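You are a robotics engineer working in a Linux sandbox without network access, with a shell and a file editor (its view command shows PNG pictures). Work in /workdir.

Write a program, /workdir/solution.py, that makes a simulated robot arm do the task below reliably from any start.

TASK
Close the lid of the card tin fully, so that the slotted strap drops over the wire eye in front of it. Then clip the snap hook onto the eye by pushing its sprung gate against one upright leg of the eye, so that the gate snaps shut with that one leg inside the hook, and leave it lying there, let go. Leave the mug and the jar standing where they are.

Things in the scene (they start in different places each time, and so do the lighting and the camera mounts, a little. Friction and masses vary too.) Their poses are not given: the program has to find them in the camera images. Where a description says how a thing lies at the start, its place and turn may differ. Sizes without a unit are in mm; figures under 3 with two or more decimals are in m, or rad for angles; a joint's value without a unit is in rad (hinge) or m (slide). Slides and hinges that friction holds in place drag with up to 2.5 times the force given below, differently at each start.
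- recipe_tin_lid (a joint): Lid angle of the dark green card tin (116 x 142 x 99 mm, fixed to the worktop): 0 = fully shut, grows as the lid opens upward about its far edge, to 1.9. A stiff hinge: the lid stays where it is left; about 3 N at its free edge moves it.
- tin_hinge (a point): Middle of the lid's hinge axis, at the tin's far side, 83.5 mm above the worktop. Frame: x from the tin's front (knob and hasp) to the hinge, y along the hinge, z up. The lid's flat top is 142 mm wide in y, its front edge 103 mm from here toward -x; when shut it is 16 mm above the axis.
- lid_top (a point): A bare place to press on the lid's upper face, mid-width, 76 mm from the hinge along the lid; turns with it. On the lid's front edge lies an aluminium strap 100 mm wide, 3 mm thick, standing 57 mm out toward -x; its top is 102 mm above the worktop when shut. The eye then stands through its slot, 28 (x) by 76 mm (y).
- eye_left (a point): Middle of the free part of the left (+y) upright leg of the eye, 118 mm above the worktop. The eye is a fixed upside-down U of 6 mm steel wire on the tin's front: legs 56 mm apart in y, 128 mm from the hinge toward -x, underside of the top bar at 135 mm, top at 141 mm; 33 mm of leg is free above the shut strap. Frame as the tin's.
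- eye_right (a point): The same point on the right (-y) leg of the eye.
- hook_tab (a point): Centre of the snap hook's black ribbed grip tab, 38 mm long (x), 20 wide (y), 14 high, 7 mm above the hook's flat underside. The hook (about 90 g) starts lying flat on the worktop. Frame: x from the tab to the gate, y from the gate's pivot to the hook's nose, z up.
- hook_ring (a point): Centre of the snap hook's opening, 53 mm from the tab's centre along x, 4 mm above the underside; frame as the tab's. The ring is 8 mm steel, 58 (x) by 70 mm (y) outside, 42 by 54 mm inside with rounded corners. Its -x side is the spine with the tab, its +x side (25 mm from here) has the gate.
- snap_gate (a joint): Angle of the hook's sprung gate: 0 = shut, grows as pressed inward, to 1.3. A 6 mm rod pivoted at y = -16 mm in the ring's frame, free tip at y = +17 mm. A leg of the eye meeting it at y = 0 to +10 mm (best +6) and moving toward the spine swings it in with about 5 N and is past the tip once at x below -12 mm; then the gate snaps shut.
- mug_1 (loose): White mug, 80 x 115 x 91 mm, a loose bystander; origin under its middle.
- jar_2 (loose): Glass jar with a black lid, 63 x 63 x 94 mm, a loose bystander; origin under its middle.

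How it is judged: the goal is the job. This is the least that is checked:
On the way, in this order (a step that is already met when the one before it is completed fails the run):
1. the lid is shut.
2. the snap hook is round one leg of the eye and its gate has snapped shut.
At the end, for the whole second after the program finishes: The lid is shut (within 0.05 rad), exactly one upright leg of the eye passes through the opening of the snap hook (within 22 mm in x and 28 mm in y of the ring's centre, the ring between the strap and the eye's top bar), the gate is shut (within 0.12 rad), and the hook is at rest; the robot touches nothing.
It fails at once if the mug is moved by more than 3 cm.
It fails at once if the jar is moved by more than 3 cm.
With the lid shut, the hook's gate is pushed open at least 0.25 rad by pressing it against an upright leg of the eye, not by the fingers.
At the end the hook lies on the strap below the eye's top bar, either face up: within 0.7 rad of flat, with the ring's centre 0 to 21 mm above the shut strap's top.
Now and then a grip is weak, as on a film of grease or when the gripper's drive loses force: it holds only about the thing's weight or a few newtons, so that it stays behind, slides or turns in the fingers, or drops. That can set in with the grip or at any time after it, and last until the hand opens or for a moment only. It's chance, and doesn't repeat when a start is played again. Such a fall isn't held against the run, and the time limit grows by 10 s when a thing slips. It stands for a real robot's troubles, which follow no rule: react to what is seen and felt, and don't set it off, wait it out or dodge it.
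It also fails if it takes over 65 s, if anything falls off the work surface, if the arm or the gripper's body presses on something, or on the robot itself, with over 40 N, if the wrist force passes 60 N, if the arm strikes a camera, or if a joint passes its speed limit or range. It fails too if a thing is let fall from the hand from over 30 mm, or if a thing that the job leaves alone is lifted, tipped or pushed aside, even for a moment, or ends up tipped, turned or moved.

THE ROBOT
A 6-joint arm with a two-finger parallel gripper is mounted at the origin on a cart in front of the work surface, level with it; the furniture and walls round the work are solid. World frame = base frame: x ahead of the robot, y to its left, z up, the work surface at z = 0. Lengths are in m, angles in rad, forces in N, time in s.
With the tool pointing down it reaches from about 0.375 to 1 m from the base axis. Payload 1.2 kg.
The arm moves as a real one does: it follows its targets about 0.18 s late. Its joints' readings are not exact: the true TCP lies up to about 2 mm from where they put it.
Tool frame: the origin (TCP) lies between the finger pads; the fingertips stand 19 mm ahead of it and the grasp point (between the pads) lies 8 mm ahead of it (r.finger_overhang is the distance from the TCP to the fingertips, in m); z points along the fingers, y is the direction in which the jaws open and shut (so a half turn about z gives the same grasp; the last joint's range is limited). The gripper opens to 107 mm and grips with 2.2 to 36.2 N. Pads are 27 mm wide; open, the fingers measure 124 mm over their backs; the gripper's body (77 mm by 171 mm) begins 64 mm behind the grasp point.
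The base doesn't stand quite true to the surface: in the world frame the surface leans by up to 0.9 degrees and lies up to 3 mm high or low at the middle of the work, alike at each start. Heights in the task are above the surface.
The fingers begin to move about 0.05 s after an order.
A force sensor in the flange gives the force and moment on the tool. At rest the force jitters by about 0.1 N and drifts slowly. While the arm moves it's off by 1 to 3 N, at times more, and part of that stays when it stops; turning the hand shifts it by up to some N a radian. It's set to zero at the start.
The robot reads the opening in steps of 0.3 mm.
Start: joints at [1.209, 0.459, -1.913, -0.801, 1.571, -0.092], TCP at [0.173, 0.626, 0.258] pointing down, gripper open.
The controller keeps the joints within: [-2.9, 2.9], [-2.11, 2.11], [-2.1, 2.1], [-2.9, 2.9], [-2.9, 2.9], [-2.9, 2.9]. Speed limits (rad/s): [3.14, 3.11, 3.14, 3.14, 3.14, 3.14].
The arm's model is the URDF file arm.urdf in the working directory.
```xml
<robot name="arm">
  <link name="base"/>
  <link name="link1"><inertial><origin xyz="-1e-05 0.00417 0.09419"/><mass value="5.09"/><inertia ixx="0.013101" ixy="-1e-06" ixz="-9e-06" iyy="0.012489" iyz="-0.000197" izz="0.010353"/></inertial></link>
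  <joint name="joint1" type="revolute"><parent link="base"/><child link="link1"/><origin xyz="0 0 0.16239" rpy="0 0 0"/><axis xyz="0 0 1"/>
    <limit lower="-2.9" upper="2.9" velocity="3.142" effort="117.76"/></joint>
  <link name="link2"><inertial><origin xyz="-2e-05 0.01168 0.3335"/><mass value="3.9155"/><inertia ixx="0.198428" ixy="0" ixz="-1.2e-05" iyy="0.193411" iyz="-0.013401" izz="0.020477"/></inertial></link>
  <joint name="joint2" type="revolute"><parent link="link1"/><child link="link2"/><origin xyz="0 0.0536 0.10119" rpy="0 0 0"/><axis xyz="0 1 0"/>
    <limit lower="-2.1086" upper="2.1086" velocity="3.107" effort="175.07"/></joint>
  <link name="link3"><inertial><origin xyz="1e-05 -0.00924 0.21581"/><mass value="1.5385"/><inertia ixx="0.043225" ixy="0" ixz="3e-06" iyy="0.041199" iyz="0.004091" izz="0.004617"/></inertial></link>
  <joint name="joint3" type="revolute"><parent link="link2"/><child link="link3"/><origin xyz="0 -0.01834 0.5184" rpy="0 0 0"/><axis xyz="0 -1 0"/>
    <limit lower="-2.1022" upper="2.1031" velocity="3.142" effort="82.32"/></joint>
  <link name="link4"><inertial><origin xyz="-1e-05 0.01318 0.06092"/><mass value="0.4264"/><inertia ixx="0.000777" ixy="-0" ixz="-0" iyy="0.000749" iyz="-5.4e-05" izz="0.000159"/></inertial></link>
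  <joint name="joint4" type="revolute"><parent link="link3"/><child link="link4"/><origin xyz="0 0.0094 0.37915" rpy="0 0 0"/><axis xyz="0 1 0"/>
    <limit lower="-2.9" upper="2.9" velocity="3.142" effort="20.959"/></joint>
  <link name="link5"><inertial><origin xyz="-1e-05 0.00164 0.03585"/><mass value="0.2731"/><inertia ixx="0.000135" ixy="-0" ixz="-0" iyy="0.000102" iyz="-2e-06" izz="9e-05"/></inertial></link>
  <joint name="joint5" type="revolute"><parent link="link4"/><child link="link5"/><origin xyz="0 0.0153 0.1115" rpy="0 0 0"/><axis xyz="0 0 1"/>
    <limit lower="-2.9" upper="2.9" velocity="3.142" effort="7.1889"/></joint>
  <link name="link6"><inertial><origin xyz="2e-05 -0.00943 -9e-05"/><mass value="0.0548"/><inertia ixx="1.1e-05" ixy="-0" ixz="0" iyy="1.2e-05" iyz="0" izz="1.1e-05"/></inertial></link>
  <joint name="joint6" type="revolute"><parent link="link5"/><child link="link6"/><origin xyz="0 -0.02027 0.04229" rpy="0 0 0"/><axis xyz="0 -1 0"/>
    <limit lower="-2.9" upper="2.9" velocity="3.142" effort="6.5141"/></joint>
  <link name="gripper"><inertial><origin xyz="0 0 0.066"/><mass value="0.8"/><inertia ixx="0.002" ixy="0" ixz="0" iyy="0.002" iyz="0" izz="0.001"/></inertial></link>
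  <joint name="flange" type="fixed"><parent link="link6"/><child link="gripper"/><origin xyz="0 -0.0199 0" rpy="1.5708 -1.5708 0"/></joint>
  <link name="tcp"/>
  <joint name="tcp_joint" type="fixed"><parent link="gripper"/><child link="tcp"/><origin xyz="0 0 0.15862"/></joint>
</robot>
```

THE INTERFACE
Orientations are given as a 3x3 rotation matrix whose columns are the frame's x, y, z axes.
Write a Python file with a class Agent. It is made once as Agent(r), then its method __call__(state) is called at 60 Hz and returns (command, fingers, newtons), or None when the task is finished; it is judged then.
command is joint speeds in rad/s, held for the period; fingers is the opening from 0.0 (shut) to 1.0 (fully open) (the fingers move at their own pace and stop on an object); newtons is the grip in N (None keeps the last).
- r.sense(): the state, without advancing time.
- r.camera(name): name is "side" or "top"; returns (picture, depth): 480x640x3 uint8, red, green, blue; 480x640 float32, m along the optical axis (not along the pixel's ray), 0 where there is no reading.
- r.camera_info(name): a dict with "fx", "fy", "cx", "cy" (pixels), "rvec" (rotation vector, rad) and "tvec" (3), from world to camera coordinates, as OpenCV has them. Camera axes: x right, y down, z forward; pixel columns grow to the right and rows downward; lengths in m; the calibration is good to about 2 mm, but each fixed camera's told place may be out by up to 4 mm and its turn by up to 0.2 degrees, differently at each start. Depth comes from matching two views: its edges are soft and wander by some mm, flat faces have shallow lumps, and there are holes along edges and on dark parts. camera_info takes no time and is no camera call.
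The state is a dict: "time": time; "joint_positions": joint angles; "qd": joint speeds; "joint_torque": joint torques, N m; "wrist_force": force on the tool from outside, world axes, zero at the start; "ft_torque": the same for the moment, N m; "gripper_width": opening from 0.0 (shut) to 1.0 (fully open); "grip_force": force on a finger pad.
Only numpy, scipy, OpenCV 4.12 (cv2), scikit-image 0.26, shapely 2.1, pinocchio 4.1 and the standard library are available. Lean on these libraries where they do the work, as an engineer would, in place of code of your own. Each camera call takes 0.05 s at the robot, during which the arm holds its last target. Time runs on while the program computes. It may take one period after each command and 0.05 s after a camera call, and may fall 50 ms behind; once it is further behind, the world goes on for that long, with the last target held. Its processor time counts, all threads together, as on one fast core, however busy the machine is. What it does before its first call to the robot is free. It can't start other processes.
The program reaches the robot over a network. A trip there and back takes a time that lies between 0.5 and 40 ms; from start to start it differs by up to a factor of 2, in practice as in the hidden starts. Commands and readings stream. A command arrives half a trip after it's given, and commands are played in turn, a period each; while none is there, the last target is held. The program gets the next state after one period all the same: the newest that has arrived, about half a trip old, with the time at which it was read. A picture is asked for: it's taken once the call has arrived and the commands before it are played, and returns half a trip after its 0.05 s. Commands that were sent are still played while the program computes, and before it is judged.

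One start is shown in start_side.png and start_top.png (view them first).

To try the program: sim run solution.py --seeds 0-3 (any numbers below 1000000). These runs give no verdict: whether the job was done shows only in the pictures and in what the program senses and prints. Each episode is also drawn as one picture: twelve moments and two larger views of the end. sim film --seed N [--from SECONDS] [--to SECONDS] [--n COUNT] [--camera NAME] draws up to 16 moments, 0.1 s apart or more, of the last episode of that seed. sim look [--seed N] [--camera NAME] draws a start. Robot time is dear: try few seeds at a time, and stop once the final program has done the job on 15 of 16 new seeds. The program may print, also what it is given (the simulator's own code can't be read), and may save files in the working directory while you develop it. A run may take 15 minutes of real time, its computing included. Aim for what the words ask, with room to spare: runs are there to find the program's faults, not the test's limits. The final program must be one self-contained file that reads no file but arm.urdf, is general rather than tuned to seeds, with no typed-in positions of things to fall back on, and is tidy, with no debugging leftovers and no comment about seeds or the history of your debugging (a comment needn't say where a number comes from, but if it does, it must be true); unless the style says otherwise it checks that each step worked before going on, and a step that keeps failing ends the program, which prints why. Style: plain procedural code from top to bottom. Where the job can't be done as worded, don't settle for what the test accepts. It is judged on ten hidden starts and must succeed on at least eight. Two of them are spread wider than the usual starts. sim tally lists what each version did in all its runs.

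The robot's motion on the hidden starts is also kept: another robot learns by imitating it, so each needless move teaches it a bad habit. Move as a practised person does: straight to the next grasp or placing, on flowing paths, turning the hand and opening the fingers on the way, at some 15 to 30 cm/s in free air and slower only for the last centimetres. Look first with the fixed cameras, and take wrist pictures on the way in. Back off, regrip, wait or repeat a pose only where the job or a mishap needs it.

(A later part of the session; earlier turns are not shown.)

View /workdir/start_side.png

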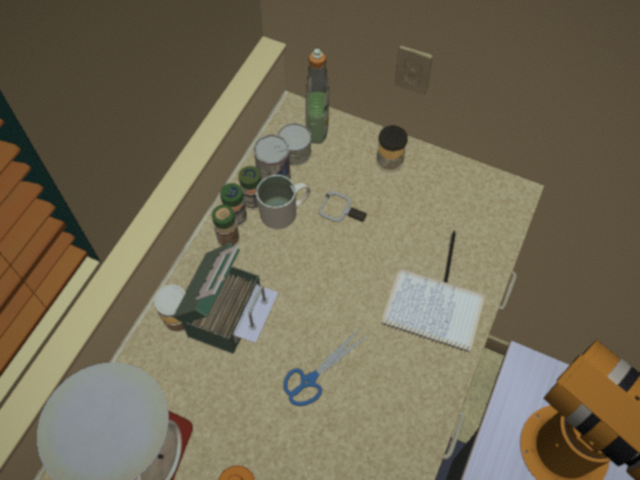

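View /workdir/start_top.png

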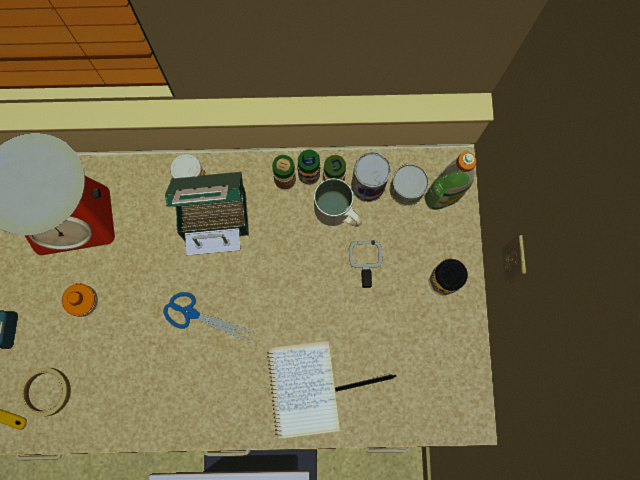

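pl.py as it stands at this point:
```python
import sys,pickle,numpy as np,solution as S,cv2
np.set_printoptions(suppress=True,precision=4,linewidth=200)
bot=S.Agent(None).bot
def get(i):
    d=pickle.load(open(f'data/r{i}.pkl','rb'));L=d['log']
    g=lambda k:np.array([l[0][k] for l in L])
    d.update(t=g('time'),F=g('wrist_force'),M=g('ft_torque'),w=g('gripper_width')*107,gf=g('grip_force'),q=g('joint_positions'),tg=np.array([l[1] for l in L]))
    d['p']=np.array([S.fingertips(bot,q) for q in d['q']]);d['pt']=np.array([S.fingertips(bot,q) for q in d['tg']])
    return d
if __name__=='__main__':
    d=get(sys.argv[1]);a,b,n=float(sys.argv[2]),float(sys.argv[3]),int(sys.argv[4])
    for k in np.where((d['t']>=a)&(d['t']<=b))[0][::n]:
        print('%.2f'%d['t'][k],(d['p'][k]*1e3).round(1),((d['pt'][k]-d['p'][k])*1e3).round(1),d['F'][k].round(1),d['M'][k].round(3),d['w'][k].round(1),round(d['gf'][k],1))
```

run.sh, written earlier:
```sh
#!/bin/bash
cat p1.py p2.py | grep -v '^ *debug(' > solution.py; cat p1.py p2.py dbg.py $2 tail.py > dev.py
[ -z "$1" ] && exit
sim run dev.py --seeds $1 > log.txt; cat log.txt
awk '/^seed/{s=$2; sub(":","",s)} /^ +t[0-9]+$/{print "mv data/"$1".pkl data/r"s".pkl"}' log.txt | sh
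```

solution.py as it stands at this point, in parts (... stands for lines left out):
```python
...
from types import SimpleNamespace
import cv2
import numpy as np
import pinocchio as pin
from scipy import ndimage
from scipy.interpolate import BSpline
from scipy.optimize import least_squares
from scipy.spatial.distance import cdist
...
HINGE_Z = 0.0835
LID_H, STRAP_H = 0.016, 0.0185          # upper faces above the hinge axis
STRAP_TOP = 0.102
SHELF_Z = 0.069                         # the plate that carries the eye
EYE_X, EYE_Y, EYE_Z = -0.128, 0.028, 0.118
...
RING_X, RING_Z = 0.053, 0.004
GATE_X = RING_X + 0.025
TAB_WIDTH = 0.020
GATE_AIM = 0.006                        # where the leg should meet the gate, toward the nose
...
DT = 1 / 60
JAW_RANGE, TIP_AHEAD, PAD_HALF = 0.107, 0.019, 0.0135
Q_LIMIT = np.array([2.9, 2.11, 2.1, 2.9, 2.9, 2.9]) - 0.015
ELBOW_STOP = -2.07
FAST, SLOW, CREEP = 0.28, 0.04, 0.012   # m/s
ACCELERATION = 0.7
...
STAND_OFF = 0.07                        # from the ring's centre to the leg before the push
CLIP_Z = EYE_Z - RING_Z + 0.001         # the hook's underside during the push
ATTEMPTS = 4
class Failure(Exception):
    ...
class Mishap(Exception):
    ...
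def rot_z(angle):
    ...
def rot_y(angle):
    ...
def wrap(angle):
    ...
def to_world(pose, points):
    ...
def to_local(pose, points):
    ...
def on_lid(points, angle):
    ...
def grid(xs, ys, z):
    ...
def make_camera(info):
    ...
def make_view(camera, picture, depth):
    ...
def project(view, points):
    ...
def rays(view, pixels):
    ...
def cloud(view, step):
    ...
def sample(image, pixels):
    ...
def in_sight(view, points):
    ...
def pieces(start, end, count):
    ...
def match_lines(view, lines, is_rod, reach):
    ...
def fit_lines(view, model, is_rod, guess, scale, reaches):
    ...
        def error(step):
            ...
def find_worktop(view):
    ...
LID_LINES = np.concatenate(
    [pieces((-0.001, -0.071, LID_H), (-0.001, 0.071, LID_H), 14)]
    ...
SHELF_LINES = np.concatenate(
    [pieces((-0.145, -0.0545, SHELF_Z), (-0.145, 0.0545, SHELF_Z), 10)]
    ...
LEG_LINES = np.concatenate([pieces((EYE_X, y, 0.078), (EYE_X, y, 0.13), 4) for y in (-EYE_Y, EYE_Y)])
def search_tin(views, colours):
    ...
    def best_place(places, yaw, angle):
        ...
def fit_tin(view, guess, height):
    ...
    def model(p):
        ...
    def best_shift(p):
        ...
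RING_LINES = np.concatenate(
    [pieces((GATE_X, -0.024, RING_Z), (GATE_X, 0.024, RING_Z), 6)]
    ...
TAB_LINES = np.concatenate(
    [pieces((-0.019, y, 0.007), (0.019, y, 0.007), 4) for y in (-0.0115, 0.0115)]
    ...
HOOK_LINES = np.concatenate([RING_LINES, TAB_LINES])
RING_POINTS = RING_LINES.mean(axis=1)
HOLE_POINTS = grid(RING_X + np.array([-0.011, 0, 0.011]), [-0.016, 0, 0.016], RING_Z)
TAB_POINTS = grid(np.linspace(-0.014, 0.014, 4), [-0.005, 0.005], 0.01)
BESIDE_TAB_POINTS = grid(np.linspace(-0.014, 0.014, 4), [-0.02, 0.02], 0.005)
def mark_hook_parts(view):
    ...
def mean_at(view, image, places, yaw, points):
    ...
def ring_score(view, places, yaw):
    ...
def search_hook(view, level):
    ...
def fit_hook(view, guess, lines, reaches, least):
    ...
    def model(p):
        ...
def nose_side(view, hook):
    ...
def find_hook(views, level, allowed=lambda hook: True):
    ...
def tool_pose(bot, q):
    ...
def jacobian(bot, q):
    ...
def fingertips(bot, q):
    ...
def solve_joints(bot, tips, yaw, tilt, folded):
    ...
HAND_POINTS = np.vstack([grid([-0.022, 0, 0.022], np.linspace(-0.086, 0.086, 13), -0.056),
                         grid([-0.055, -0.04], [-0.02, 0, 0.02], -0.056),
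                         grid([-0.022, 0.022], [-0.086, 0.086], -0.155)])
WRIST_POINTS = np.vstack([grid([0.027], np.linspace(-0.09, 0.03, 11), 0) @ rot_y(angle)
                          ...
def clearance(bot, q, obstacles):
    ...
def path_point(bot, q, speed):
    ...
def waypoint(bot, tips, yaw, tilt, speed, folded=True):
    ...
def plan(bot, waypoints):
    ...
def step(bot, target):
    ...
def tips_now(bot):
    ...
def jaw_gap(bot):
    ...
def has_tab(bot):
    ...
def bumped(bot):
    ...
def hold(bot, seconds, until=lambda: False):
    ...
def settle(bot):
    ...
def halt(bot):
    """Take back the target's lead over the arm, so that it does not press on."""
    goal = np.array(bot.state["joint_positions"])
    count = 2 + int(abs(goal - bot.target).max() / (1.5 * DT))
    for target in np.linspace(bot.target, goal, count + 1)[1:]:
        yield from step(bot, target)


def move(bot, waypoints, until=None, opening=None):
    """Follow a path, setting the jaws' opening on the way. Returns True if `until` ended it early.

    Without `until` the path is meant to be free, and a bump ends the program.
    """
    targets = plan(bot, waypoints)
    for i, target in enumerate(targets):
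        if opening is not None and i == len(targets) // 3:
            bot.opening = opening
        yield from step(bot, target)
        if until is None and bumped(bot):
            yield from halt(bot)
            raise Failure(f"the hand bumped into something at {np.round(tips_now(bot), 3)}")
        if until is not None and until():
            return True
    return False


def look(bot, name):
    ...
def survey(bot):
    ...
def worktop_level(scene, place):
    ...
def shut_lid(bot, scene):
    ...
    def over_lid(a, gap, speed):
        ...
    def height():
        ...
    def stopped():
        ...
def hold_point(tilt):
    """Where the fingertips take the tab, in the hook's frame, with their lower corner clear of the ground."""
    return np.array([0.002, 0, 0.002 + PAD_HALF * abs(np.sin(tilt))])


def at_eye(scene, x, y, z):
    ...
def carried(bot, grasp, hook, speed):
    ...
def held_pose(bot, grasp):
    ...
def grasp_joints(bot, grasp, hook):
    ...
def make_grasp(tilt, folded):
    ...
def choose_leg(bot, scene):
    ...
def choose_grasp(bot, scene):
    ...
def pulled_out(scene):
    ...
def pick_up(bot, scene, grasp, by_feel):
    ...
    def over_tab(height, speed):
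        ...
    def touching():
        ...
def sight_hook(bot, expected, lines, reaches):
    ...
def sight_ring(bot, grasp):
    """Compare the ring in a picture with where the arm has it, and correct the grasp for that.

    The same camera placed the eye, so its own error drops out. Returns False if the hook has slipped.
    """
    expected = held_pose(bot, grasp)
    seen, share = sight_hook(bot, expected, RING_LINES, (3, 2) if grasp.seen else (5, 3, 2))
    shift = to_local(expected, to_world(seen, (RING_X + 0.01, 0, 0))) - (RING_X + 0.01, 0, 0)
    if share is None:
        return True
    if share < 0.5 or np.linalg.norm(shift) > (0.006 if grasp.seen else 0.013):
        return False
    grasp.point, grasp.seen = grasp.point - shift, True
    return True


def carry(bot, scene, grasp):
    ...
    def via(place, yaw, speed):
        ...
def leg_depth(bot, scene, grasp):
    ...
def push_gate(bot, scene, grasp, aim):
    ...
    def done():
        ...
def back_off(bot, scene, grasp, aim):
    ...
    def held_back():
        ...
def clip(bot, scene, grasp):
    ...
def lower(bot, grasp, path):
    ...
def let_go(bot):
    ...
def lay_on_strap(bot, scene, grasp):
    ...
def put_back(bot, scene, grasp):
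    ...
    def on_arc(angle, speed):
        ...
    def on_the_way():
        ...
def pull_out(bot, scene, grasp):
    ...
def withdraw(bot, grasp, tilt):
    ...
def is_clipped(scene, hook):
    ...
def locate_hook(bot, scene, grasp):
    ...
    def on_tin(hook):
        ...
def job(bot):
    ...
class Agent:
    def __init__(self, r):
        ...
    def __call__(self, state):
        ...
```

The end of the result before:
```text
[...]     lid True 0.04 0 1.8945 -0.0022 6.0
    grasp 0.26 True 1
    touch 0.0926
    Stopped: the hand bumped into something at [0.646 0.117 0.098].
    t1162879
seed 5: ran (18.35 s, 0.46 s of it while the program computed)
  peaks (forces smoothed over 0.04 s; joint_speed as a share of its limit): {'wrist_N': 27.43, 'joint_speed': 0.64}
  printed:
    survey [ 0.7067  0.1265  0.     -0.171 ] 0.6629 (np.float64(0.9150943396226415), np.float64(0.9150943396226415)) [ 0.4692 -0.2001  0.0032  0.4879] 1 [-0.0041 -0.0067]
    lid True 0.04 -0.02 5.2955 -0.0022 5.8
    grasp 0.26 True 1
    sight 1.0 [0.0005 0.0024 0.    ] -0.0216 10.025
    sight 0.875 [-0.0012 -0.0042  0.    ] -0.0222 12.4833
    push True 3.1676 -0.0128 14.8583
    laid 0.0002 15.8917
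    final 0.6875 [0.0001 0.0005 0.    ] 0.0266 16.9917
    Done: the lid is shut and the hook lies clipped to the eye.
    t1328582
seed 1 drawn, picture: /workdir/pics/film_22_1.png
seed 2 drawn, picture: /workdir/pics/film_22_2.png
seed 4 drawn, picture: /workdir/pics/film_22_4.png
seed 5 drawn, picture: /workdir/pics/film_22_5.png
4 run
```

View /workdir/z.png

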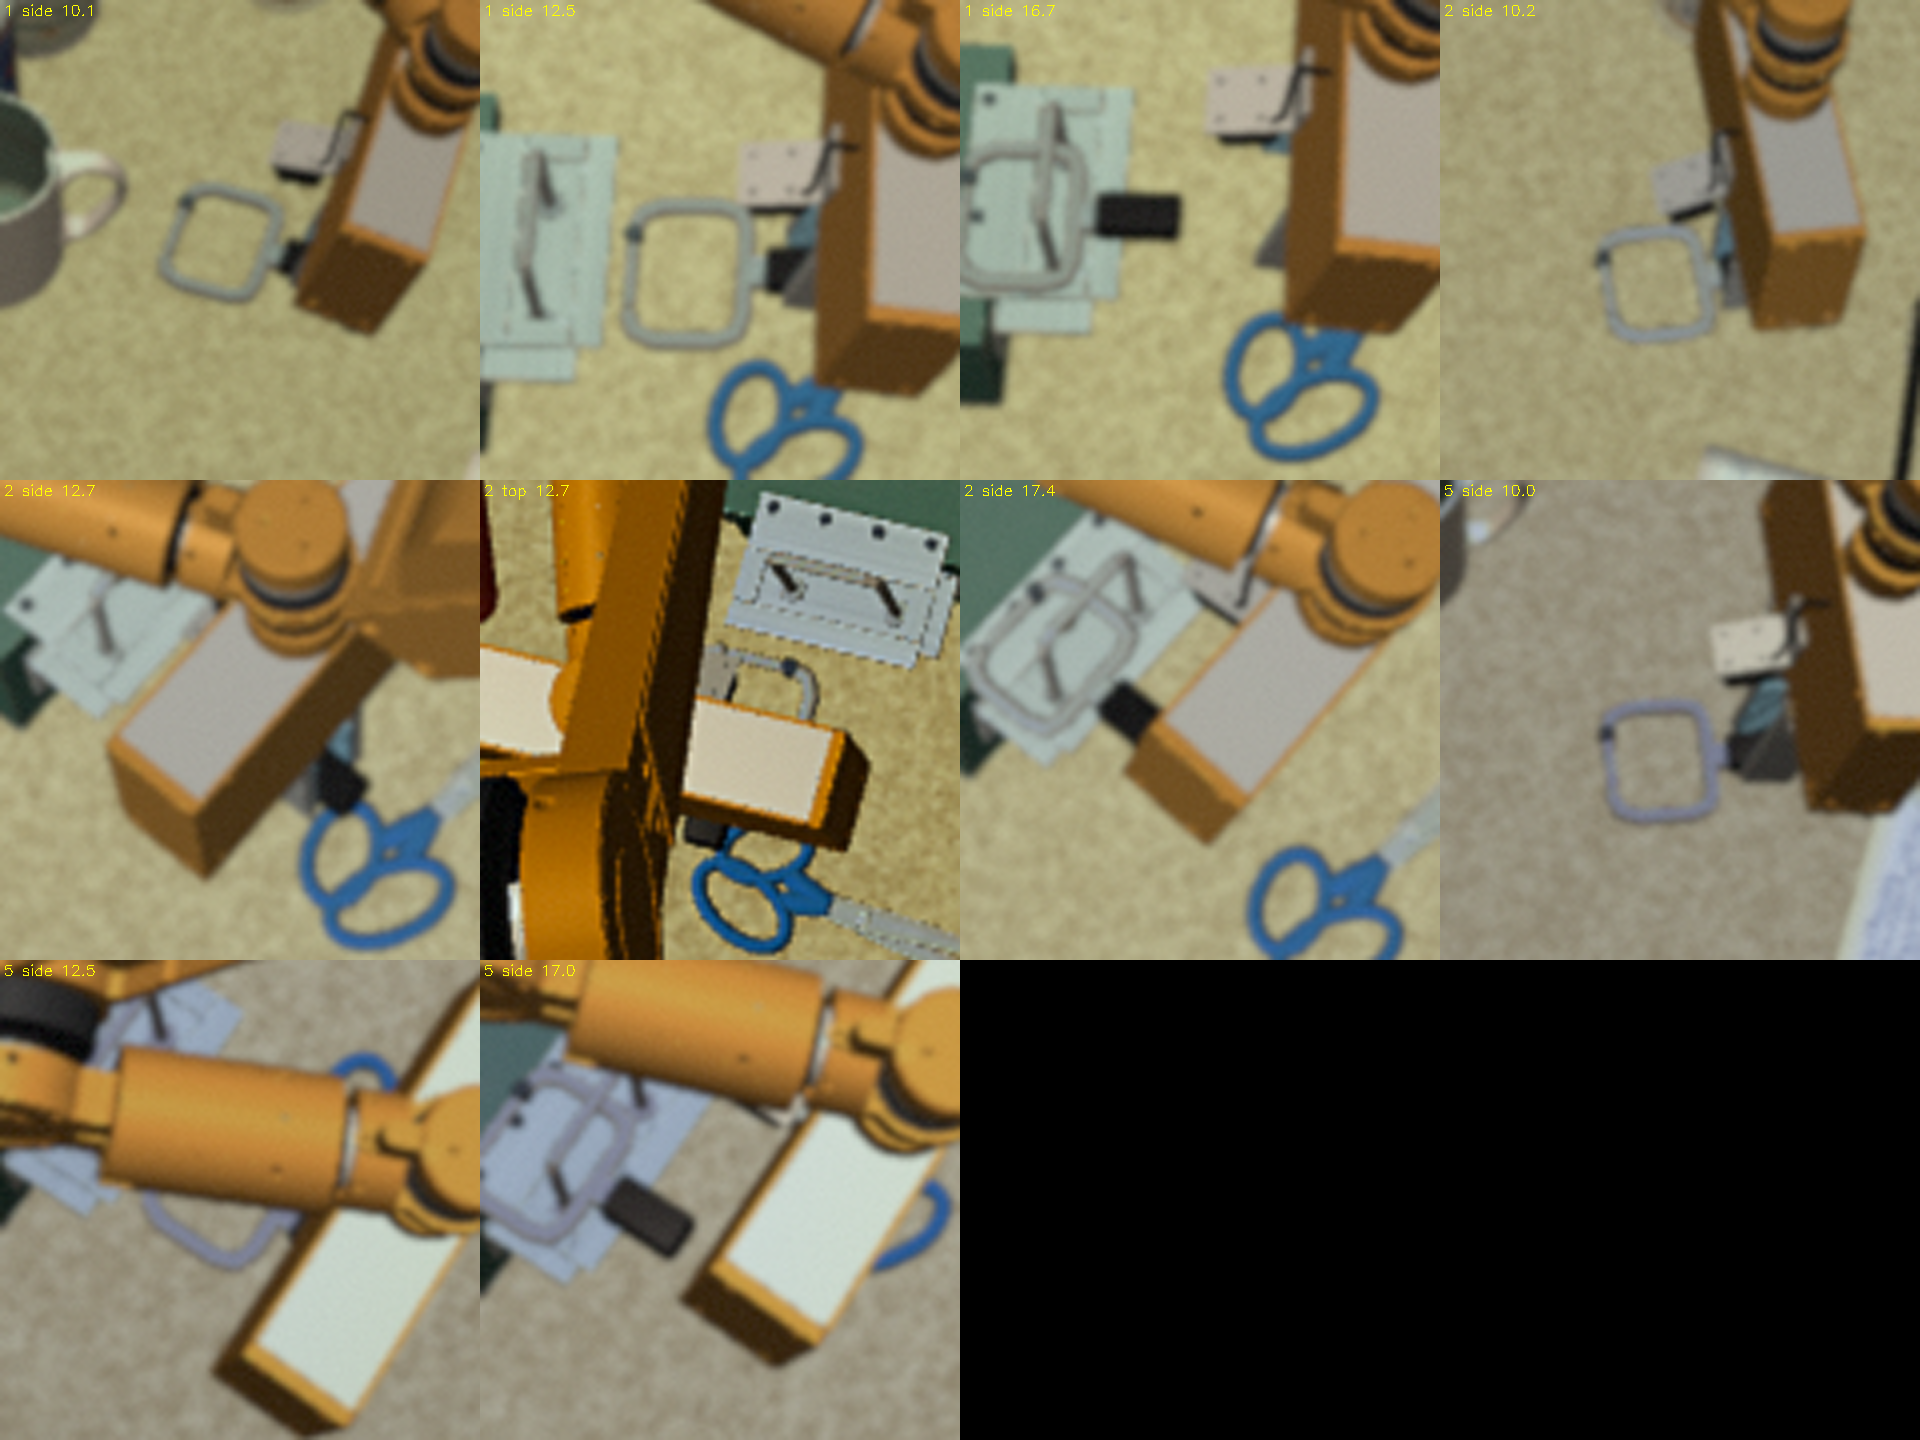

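```bash
cd /workdir; python3 - <<'E'
s=open('p2.py').read()
def rep(a,b):
    global s
    assert a in s,a
    s=s.replace(a,b)
rep('''    targets = plan(bot, waypoints)
''','''    targets, start = plan(bot, waypoints), tips_now(bot)
''')
rep('''        yield from step(bot, target)
        if until is None''','''        yield from step(bot, target)
        if np.linalg.norm(tips_now(bot) - start) < 0.003:
            bot.force_trend = bot.force     # leaving a contact is no bump
        if until is None''')
rep("share < 0.5 or np.linalg.norm(shift) > (0.006 if","share < 0.45 or np.linalg.norm(shift) > (0.008 if")
rep("[0.002, 0, 0.002 + PAD_HALF","[0.002, 0, 0.001 + PAD_HALF")
open('p2.py','w').write(s)
E
cat > fault.py <<'E'

# development only: stand-in for a weak grip, chosen from the tin's place so that seeds differ
_step=step; _carry=carry; _push=push_gate; _F=dict(mode=None,t0=None,done=False)
def _arm(bot,where,scene):
    if _F['mode'] is None: _F['mode']=MODES[min(MODES,key=lambda k:abs(k-scene.tin[1]))]; print('FAULT',_F['mode'])
    if _F['mode'][0]==where and _F['t0'] is None: _F['t0']=bot.state['time']+_F['mode'][1]
def carry(bot,scene,grasp):
    _arm(bot,'carry',scene); yield from _carry(bot,scene,grasp)
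def push_gate(bot,scene,grasp,aim):
    _arm(bot,'push',scene); return (yield from _push(bot,scene,grasp,aim))
def step(bot,target):
    o,g=bot.opening,bot.grip
    if _F['t0'] is not None and not _F['done'] and bot.state['time']>_F['t0']:
        _,_,dur,kind=_F['mode']
        if o>0.01 or bot.state['time']>_F['t0']+dur: _F['done']=True
        elif kind=='open': bot.opening=.026
        else: bot.grip=2.2
    yield from _step(bot,target)
    bot.opening,bot.grip=o,g
E
cat fault.py > f1.py; cat >> f1.py <<'E'
MODES={0.117:('carry',0.3,99,'weak'),0.04:('carry',1.3,.25,'open'),0.136:('push',.3,99,'weak'),0.023:('carry',0.0,.7,'open')}
E
./run.sh 4,6,7,8 f1.py
```

```text
seed 4: ran (32.86 s, 2.61 s of it while the program computed)
  peaks (forces smoothed over 0.04 s; joint_speed as a share of its limit): {'wrist_N': 21.22, 'joint_speed': 0.64}
  printed:
    survey [0.7084 0.1172 0.     0.0044] 0.9175 (np.float64(0.8867924528301887), np.float64(0.8584905660377359)) [ 0.4134 -0.2791  0.0038  0.5081] 1 [-0.0046 -0.0061]
    lid True 0.04 0 1.6107 -0.0021 7.9333
    grasp 0.26 True 1
    sight 1.0 [0.0007 0.0021 0.    ] -0.0077 12.2583
    FAULT ('carry', 0.3, 99, 'weak')
    sight 0.1765 [-0.0007 -0.0012  0.    ] 0.1326 14.8167
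    Attempt 1: the hook has turned in the fingers.
    locate None (array([ 0.4022, -0.2862,  0.0016,  0.534 ]), 1) 20.7
    grasp 0.26 True 1
    touch 0.0001
    sight 1.0 [-0.0002  0.0023  0.    ] 0.0059 24.2417
    sight 0.8824 [-0.0019 -0.0047  0.    ] -0.0138 26.8167
    push True 3.6308 -0.0127 29.2
    laid -0.0007 30.3167
    final 0.7188 [0.0006 0.001  0.    ] 0.0126 31.4167
    Done: the lid is shut and the hook lies clipped to the eye.
    t1162879
seed 6: ran (24.87 s, 1.79 s of it while the program computed)
  peaks (forces smoothed over 0.04 s; joint_speed as a share of its limit): {'wrist_N': 27.54, 'joint_speed': 0.64}
  printed:
    survey [0.7466 0.0402 0.     0.3097] 0.4642 (np.float64(0.9339622641509434), np.float64(0.9056603773584906)) [ 0.4627 -0.2018  0.0018 -0.7004] 1 [-0.0001 -0.0076]
    lid True 0.04 0 5.0679 -0.0018 7.075
    grasp 0.26 True 1
    sight None [0. 0. 0.] 0.0 11.15
    FAULT ('carry', 1.3, 0.25, 'open')
    Attempt 1: the hook slipped from the fingers.
    locate None (array([ 0.5165, -0.0552,  0.0001,  0.3887]), 1) 14.275
    grasp 0.26 True 1
    touch -0.0003
    sight 0.95 [-0.0004  0.0002  0.    ] -0.0122 17.9333
    sight 0.85 [-0.0017  0.0026  0.    ] 0.0011 19.275
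    push True 2.7829 -0.0127 21.65
    laid 0.004 22.4
    final 0.625 [-0.0002 -0.0023  0.    ] 0.0539 23.5167
    Done: the lid is shut and the hook lies clipped to the eye.
    t1917211
seed 7: ran (33.07 s, 0.66 s of it while the program computed)
  peaks (forces smoothed over 0.04 s; joint_speed as a share of its limit): {'wrist_N': 42.0, 'joint_speed': 0.64}
  printed:
    survey [0.6983 0.1361 0.     0.3902] 0.6973 (np.float64(0.9056603773584906), np.float64(0.9150943396226415)) [ 0.5199 -0.189   0.0027  0.1438] 1 [-0.0005 -0.008 ]
    lid True 0.04 0 3.3242 -0.0021 5.8083
    grasp 0.26 True 1
    sight 0.95 [-0.0002  0.0027  0.    ] -0.0392 9.875
    FAULT ('push', 0.3, 99, 'weak')
    sight 0.95 [ 0.0005 -0.0012  0.    ] -0.0207 11.9417
    push False 0.6469 -0.0266 15.3333
    Attempt 1: the gate did not let the leg in.
    locate None (array([ 0.4467, -0.1986,  0.0006,  0.174 ]), 1) 21.5667
    grasp 0.26 True 1
    touch 0.0005
    sight 1.0 [0.0001 0.0026 0.    ] -0.0003 25.025
    sight 0.95 [-0.     -0.0015  0.    ] -0.0287 27.0917
    push True 2.9231 -0.0128 29.45
    laid -0.0004 30.5333
    final 0.6562 [-0.0002 -0.0001  0.    ] 0.0146 31.6167
    Done: the lid is shut and the hook lies clipped to the eye.
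    t1684201
seed 8: ran (23.37 s, 0.87 s of it while the program computed)
  peaks (forces smoothed over 0.04 s; joint_speed as a share of its limit): {'wrist_N': 26.29, 'joint_speed': 0.64}
  printed:
    survey [ 0.7288  0.0233  0.     -0.162 ] 0.4856 (np.float64(0.8962264150943396), np.float64(0.9150943396226415)) [ 0.5327 -0.2095  0.0022 -0.509 ] 1 [-0.002  -0.0077]
    lid True 0.04 0 5.0208 -0.0017 6.1167
    grasp 0.26 True 1
    sight 1.0 [-0.0004 -0.0038  0.    ] 0.0211 10.225
    FAULT ('carry', 0.0, 0.7, 'open')
    Attempt 1: the hook slipped from the fingers.
    locate None (array([ 0.5317, -0.2126,  0.0004, -0.5028]), 1) 11.9917
    grasp 0.26 True 1
    touch 0.0003
    sight None [0. 0. 0.] 0.0 15.4667
    sight 0.8333 [-0.0027 -0.0033  0.    ] -0.0235 17.6917
    push True 3.029 -0.0127 20.0667
    laid 0.0031 20.85
    final 0.75 [ 0.0021 -0.      0.    ] 0.0242 21.95
    Done: the lid is shut and the hook lies clipped to the eye.
    t1065986
seed 4 drawn, picture: /workdir/pics/film_26_4.png
seed 6 drawn, picture: /workdir/pics/film_26_6.png
seed 7 drawn, picture: /workdir/pics/film_26_7.png
seed 8 drawn, picture: /workdir/pics/film_26_8.png
4 run
```

```bash
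cd /workdir; python3 pl.py 7 12 21.6 8; python3 pl.py 4 14.8 20.6 10; sim tally | tail -3; sim film --seed 7 --from 12 --to 21 --n 12
```

View /workdir/pics/part_7_0.png

```text
12.02 [461.6  58.5 117.7] [-0.7  0.9 -0.4] [-7.1 -0.6 -1.8] [-0.129  0.422 -0.061] 19.9 29.7
12.15 [461.5  58.7 117.7] [ 2.9  2.2 -0.3] [-6.9 -0.9 -2. ] [-0.124  0.437 -0.063] 19.9 29.7
12.28 [463.2  59.8 117.8] [10.3  5.3 -0.5] [-7.  -1.  -1.5] [-0.139  0.396 -0.072] 20.2 2.2
12.42 [470.3  63.2 117.8] [12.3  6.2 -0.4] [-6.9 -0.5 -1.9] [-0.096  0.377 -0.066] 19.9 2.2
12.55 [478.6  67.4 117.2] [12.2  5.5  0.1] [-8.1 -0.7 -1.9] [-0.142  0.498 -0.054] 19.9 2.2
12.68 [487.3  71.3 117.1] [10.1  4.2  0.2] [-6.8  0.1 -1.7] [-0.082  0.348 -0.071] 19.9 2.2
12.82 [494.5  74.3 117.2] [8.4 3.2 0.2] [-7.1 -0.6 -1.6] [-0.097  0.361 -0.073] 19.9 2.2
12.95 [500.5  76.5 117.3] [7.3 2.7 0.1] [-7.6 -0.2 -1.6] [-0.093  0.364 -0.069] 19.9 2.2
13.08 [505.7  78.3 117.4] [ 6.6  2.4 -0. ] [-7.4 -0.6 -1.3] [-0.093  0.379 -0.06 ] 19.9 2.2
13.22 [510.5  79.9 117.4] [ 6.2  2.2 -0. ] [-7.1 -0.8 -1.9] [-0.1    0.367 -0.067] 19.9 2.2
13.35 [514.9  81.4 117.4] [ 5.8  2.  -0. ] [-7.2 -0.7 -1.6] [-0.103  0.363 -0.072] 19.9 2.2
13.48 [519.1  82.7 117.4] [ 5.5  1.8 -0. ] [-7.4 -0.8 -1.8] [-0.102  0.379 -0.07 ] 19.9 2.2
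13.62 [523.1  84.  117.4] [ 5.   1.6 -0. ] [-7.2 -0.5 -1.7] [-0.096  0.372 -0.067] 19.9 2.2
13.75 [526.7  85.1 117.4] [ 4.5  1.3 -0. ] [-7.4 -0.6 -2. ] [-0.102  0.369 -0.077] 19.9 2.2
13.88 [530.   85.9 117.4] [ 3.9  1.1 -0. ] [-7.4 -0.5 -1.7] [-0.095  0.381 -0.065] 19.9 2.2
14.02 [532.9  86.7 117.4] [ 3.4  1.1 -0. ] [-7.2 -0.8 -2. ] [-0.097  0.368 -0.074] 19.9 2.2
14.15 [535.5  87.5 117.4] [ 3.   1.1 -0. ] [-7.5 -0.7 -1.6] [-0.096  0.365 -0.067] 19.9 2.2
14.28 [537.8  88.2 117.4] [ 2.8  1.1 -0. ] [-7.7 -0.4 -1.7] [-0.109  0.382 -0.057] 19.9 2.2
14.42 [539.9  88.9 117.4] [ 2.5  1.  -0. ] [-7.2 -0.7 -1.9] [-0.109  0.369 -0.07 ] 19.9 2.2
14.55 [541.8  89.6 117.4] [ 2.4  1.  -0. ] [-7.3 -0.6 -1.8] [-0.1    0.364 -0.069] 19.9 2.2
14.68 [543.7  90.3 117.4] [ 2.2  1.  -0. ] [-7.6 -0.7 -2.1] [-0.106  0.386 -0.068] 19.9 2.2
14.82 [545.4  91.  117.4] [ 2.1  1.  -0. ] [-7.1 -0.8 -1.6] [-0.106  0.366 -0.064] 19.9 2.2
14.95 [547.1  91.6 117.4] [ 2.   0.9 -0. ] [-7.2 -0.8 -2. ] [-0.091  0.37  -0.068] 19.9 2.2
15.08 [548.7  92.3 117.4] [ 1.7  0.8 -0. ] [-7.2 -0.8 -1.3] [-0.103  0.365 -0.071] 19.9 2.2
15.22 [550.1  92.9 117.4] [ 1.   0.5 -0. ] [-7.  -0.8 -1.9] [-0.099  0.366 -0.062] 19.9 2.2
15.35 [551.   93.2 117.3] [-0.4 -0.1 -0. ] [-7.2 -1.  -1.8] [-0.107  0.365 -0.066] 19.9 2.2
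15.48 [551.1  93.3 117.3] [-2.8 -1.   0. ] [-7.  -1.  -1.5] [-0.11   0.361 -0.083] 19.9 2.2
15.62 [549.5  93.1 116.6] [-6.3 -2.6  0.7] [-7.6 -0.8 -2.1] [-0.108  0.375 -0.07 ] 19.9 2.2
15.75 [545.6  91.7 116.7] [-8.6 -3.4  0.6] [-6.7 -0.7 -1.9] [-0.081  0.361 -0.074] 19.9 2.2
15.88 [540.   89.5 117.3] [-9.4 -3.4  0.1] [-7.  -0.2 -1.5] [-0.091  0.357 -0.061] 19.9 2.2
16.02 [533.9  87.2 117.5] [-9.6 -3.3 -0.1] [-7.5 -0.4 -1.5] [-0.101  0.361 -0.072] 19.9 2.2
16.15 [527.7  84.9 117.5] [-9.6 -3.3 -0.1] [-6.8 -0.  -1.3] [-0.089  0.362 -0.07 ] 19.9 2.2
16.28 [521.4  82.7 117.4] [-9.6 -3.3 -0.1] [-6.8 -0.2 -2.2] [-0.087  0.353 -0.074] 19.9 2.2
16.42 [515.2  80.5 117.4] [-9.6 -3.3 -0. ] [-7.  -0.5 -1.6] [-0.107  0.359 -0.065] 19.9 2.2
16.55 [508.9  78.2 117.4] [-9.6 -3.3 -0. ] [-6.5  0.  -2. ] [-0.093  0.353 -0.051] 19.9 2.2
16.68 [502.6  76.  117.4] [-9.6 -3.3 -0. ] [-6.4 -0.1 -1.6] [-0.087  0.362 -0.077] 19.9 2.2
16.82 [496.3  73.7 117.4] [-9.6 -3.3 -0. ] [-6.5 -0.3 -1.6] [-0.086  0.36  -0.064] 19.9 2.2
16.95 [490.1  71.5 117.4] [-9.6 -3.4 -0. ] [-7.1 -0.2 -1.5] [-0.101  0.37  -0.075] 19.9 2.2
17.08 [483.8  69.2 117.4] [-9.6 -3.4 -0. ] [-6.6 -0.3 -2. ] [-0.091  0.355 -0.058] 19.9 2.2
17.22 [477.6  66.9 117.4] [-9.6 -3.4 -0. ] [-6.3 -0.7 -1.1] [-0.097  0.363 -0.065] 19.9 2.2
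17.35 [471.3  64.5 117.4] [-9.3 -3.4 -0. ] [-6.8 -0.4 -1.5] [-0.104  0.373 -0.054] 19.9 2.2
17.48 [465.2  62.1 117.4] [-5.3 -1.9 -0.1] [-7.1 -0.8 -2.2] [-0.099  0.373 -0.058] 19.9 2.2
17.62 [461.6  60.6 117.6] [-1.2 -1.5  1.3] [-6.9 -0.2 -1.5] [-0.087  0.376 -0.056] 19.9 2.2
17.75 [461.   59.8 118.1] [  3.8 -11.2   4.7] [-6.6 -0.  -1.8] [-0.066  0.344 -0.065] 19.9 2.2
17.88 [463.   53.5 121.1] [ 10.8 -26.6   4.4] [-7.7  0.3 -1.8] [-0.035  0.407 -0.056] 19.9 2.2
18.02 [470.6  36.6 125.1] [ 13.2 -34.3   1.6] [-7.  -0.  -0.6] [-0.055  0.375 -0.055] 19.9 2.2
18.15 [480.2  13.5 127. ] [ 13.8 -35.9   0.2] [-7.8  0.3 -1.7] [-0.077  0.365 -0.073] 19.9 2.2
18.28 [490.1 -11.  127.8] [ 14.1 -36.1  -0.4] [-7.3 -0.3 -1.7] [-0.077  0.37  -0.073] 19.9 2.2
18.42 [500.2 -35.7 128.1] [ 14.4 -36.   -0.8] [-7.5 -0.1 -1.6] [-0.086  0.356 -0.058] 19.9 2.2
18.55 [510.4 -60.4 128.2] [ 14.9 -35.7  -0.8] [-7.6 -0.4 -1.3] [-0.094  0.376 -0.084] 19.9 2.2
18.68 [520.9 -84.9 128.2] [ 15.8 -35.2  -0.9] [-7.3  0.2 -1.9] [-0.091  0.372 -0.066] 19.9 2.2
18.82 [ 531.9 -109.3  128.2] [ 17.3 -34.4  -0.9] [-6.7 -0.2 -0.7] [-0.088  0.373 -0.072] 19.9 2.2
18.95 [ 543.8 -133.3  128.2] [ 21.  -31.9  -1.3] [-7.5 -0.2 -0.8] [-0.09   0.385 -0.083] 19.9 2.2
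19.08 [ 557.9 -155.9  127.9] [ 20.9 -23.6 -12.5] [-6.7 -0.4 -1.6] [-0.088  0.38  -0.077] 19.9 2.2
19.22 [ 572.7 -173.5  121.6] [  7.7  -8.2 -25. ] [-5.3 -0.9 -1.2] [-0.113  0.296 -0.076] 19.9 2.2
19.35 [ 578.7 -180.6  105.4] [ -1.8  -1.6 -22.5] [-6.3  0.5 -1.5] [-0.052  0.337 -0.076] 19.9 2.2
19.48 [ 578.2 -182.    89.6] [ -8.7  -1.3 -14.8] [-6.9  0.2 -2.2] [-0.037  0.356 -0.054] 19.9 2.2
19.62 [ 573.2 -182.9   79.8] [-13.2  -1.8  -9.9] [-5.2  0.3  3.5] [-0.04  -0.089 -0.058] 20.2 2.2
19.75 [ 564.8 -184.3   73. ] [-13.5  -1.7  -9.1] [-5.1  0.   3.9] [-0.075 -0.08  -0.061] 20.2 2.2
19.88 [ 555.8 -185.7   67.2] [-12.3  -1.4 -10.4] [-5.6  1.   3.9] [-0.049  0.007 -0.072] 20.2 2.2
20.02 [ 547.6 -186.9   60.7] [-10.7  -1.1 -11.9] [-6.2  0.1  4. ] [-0.064  0.07  -0.061] 20.2 2.2
20.15 [ 541.2 -187.8   58.7] [3.6 0.6 0.8] [-7.8 -0.  46.3] [-0.154 -1.588 -0.041] 19.9 26.4
20.28 [ 542.2 -188.    59.6] [ 2.6  0.8 -0.2] [-7.7  1.8 12.2] [ 0.261  0.122 -0.003] 21.7 6.5
20.42 [ 544.1 -188.2   59.5] [0.6 1.  0.9] [-6.9 -0.1  2.2] [-0.124  0.224 -0.093] 40.6 1.3
20.55 [ 544.4 -187.9   59.7] [-0.9  0.8  9.8] [-6.8 -0.3  0.2] [-0.107  0.303 -0.084] 41.9 0.5
20.68 [ 543.6 -187.2   63.6] [-7.1  2.2 26. ] [-6.8  0.1 -1.2] [-0.049  0.343 -0.08 ] 41.9 0.0
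20.82 [ 539.4 -185.4   79.3] [-17.   5.  35.] [-6.1  0.5 -0.7] [-0.036  0.347 -0.062] 41.9 0.0
20.95 [ 529.1 -182.1  102.9] [-24.8   8.   35.9] [-6.1  0.1 -0.6] [-0.026  0.325 -0.069] 41.9 0.0
21.08 [ 513.4 -176.9  127.5] [-25.7   8.6  30.5] [-6.1  0.3 -1.2] [-0.023  0.332 -0.073] 41.9 0.0
21.22 [ 496.5 -171.2  149.9] [-17.6   6.   17.6] [-6.5  0.5 -0.6] [-0.018  0.356 -0.061] 41.9 0.0
21.35 [ 484.6 -167.1  164.2] [-8.1  2.7  5.8] [-6.9  0.9 -0.6] [-0.007  0.367 -0.063] 41.9 0.0
21.48 [ 479.  -165.2  168.9] [-2.5  0.8  1.1] [-7.   0.9 -0.6] [-0.018  0.341 -0.062] 41.9 0.0
14.80 [458.9 134.7 118.2] [-0.3  1.3 -0.9] [ 7.6 -0.8  0.1] [-0.01  -0.002 -0.059] 19.9 2.2
15.03 [459.  135.4 117.6] [-0.4 -2.2  2.2] [ 7.4 -0.4  0.1] [-0.022 -0.009 -0.062] 19.9 2.2
15.20 [459.  133.3 118.8] [ -0.3 -20.8   5.5] [ 7.7 -0.1 -0.2] [ 0.032 -0.006 -0.037] 19.9 2.2
15.37 [459.2 115.9 123.1] [ -0.3 -36.1   3.3] [ 8.1 -0.2  0.3] [ 0.018  0.002 -0.056] 19.9 2.2
15.53 [459.5  85.4 126.2] [ -0.4 -39.    1. ] [ 7.4 -0.4 -0.3] [-0.006  0.004 -0.056] 19.9 2.2
15.70 [459.7  52.3 127.3] [ -0.5 -39.2   0. ] [ 7.1 -0.3  0.3] [-0.006  0.002 -0.045] 19.9 2.2
15.87 [459.9  19.  127.6] [ -0.3 -39.2  -0.3] [ 8.  -0.7  0.3] [ 0.004 -0.002 -0.057] 19.9 2.2
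16.03 [460.  -14.3 128. ] [  0.1 -39.2  -0.6] [ 6.9 -0.6 -0.2] [-0.006  0.015 -0.056] 19.9 2.2
16.20 [460.4 -47.6 128.3] [  0.4 -39.2  -1. ] [ 6.8  0.2 -0.3] [-0.009  0.015 -0.054] 19.9 2.2
16.37 [461.1 -80.9 128.3] [  0.7 -39.2  -1. ] [ 8.   0.1 -0.5] [-0.012 -0.017 -0.081] 19.9 2.2
16.53 [ 462.  -114.2  128.3] [  1.1 -39.2  -1. ] [ 7.8 -0.3 -0.3] [-0.011 -0.026 -0.065] 19.9 2.2
16.70 [ 463.2 -147.5  128.4] [  1.5 -39.2  -1.4] [ 9.   0.2 -0.3] [-0.012 -0.032 -0.084] 19.9 2.2
16.87 [ 464.8 -180.8  128. ] [  1.6 -38.3  -4.1] [8.2 1.5 0.1] [-0.035 -0.047 -0.079] 19.9 2.2
17.03 [ 466.3 -213.5  125.2] [  1.2 -32.8 -12.3] [10.   1.3  0.8] [-0.055 -0.04  -0.093] 19.9 2.2
17.20 [ 467.3 -241.2  115.1] [ -0.8 -10.7 -23.1] [9.  1.  1.2] [-0.129 -0.063 -0.124] 19.9 2.2
17.37 [ 466.  -251.3   96.3] [ -5.5  -3.9 -18. ] [8.6 1.5 0.3] [-0.056 -0.057 -0.103] 19.9 2.2
17.53 [ 461.7 -254.6   82.2] [-11.2  -6.3 -10.6] [8.1 2.5 5.5] [ 0.053 -0.158 -0.102] 19.9 2.2
17.70 [ 452.5 -259.9   73.9] [-11.7  -6.3  -9.7] [8.  2.2 5. ] [ 0.063 -0.027 -0.071] 19.9 2.2
17.87 [ 442.9 -265.9   66. ] [-10.5  -5.  -11. ] [8.  1.4 3. ] [-0.08  -0.047 -0.105] 19.9 2.2
18.03 [ 434.4 -270.4   56.4] [ -8.5  -4.1 -11.7] [8.4 1.4 1.9] [-0.083 -0.083 -0.113] 19.9 2.2
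18.20 [ 427.5 -274.1   46.3] [ -6.   -2.9 -11.8] [8.7 1.1 1.1] [-0.077 -0.073 -0.111] 19.9 2.2
18.37 [ 422.7 -276.7   36.1] [ -3.8  -1.7 -10.8] [8.6 1.1 0.7] [-0.065 -0.087 -0.109] 19.9 2.2
18.53 [ 419.8 -278.3   26.8] [-2.4 -1.  -8.9] [8.9 1.1 1.1] [-0.066 -0.071 -0.108] 19.9 2.2
18.70 [ 418.  -279.3   19.2] [-1.6 -0.6 -7.1] [7.9 1.6 1. ] [-0.049 -0.07  -0.113] 19.9 2.2
18.87 [ 416.9 -279.9   13.2] [-1.1 -0.3 -5.2] [8.5 1.3 1.3] [-0.055 -0.077 -0.11 ] 19.9 2.2
19.03 [ 416.2 -280.3    8.9] [-0.6 -0.  -2.6] [8.5 1.4 1.4] [-0.065 -0.08  -0.113] 19.9 2.2
19.20 [ 415.9 -280.4    6.7] [-0.3  0.1 -0.6] [8.6 1.3 1. ] [-0.057 -0.071 -0.094] 21.5 0.0
19.37 [ 415.8 -280.5    6.2] [-0.3  0.2  0.9] [8.8 1.6 1. ] [-0.038 -0.094 -0.096] 40.6 0.0
19.53 [ 415.7 -280.4    6.6] [-1.4  0.9 13.9] [8.5 1.5 0.8] [-0.056 -0.062 -0.111] 41.9 0.0
19.70 [ 414.1 -279.1   17.5] [-6.3  4.1 32.9] [ 8.6  0.5 -0.1] [-0.075 -0.088 -0.112] 41.9 0.0
19.87 [ 408.9 -275.9   45.3] [-11.8   8.   39.5] [9.  1.1 0.6] [-0.065 -0.086 -0.101] 41.9 0.0
20.03 [ 399.2 -269.7   79.2] [-15.5  10.7  42.1] [9.4 1.5 0.8] [-0.07  -0.064 -0.1  ] 41.9 0.0
20.20 [ 386.5 -261.3  115.2] [-15.5  10.8  38. ] [9.2 1.3 1.4] [-0.049 -0.089 -0.098] 41.9 0.0
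20.37 [ 374.2 -253.   148. ] [-9.   6.5 19.3] [8.7 1.4 1.4] [-0.041 -0.08  -0.092] 41.9 0.0
20.53 [ 367.1 -248.2  165.2] [-3.1  2.4  4.8] [8.5 1.1 1.2] [-0.049 -0.071 -0.107] 41.9 0.0
version 6, dev.py: 4 runs, on seeds 1-2,4-5; peak wrist force 31 N, highest fall 0 mm, largest shift of a thing to be left alone 0 mm
version 7, dev.py: 4 runs, on seeds 4,6-8; peak wrist force 42 N, highest fall 97 mm, largest shift of a thing to be left alone 0 mm
The program as it stands hasn't run.
picture: /workdir/pics/part_1_7.png
```

```text
The path /workdir/pics/part_7_0.png does not exist. Please provide a valid path.
```

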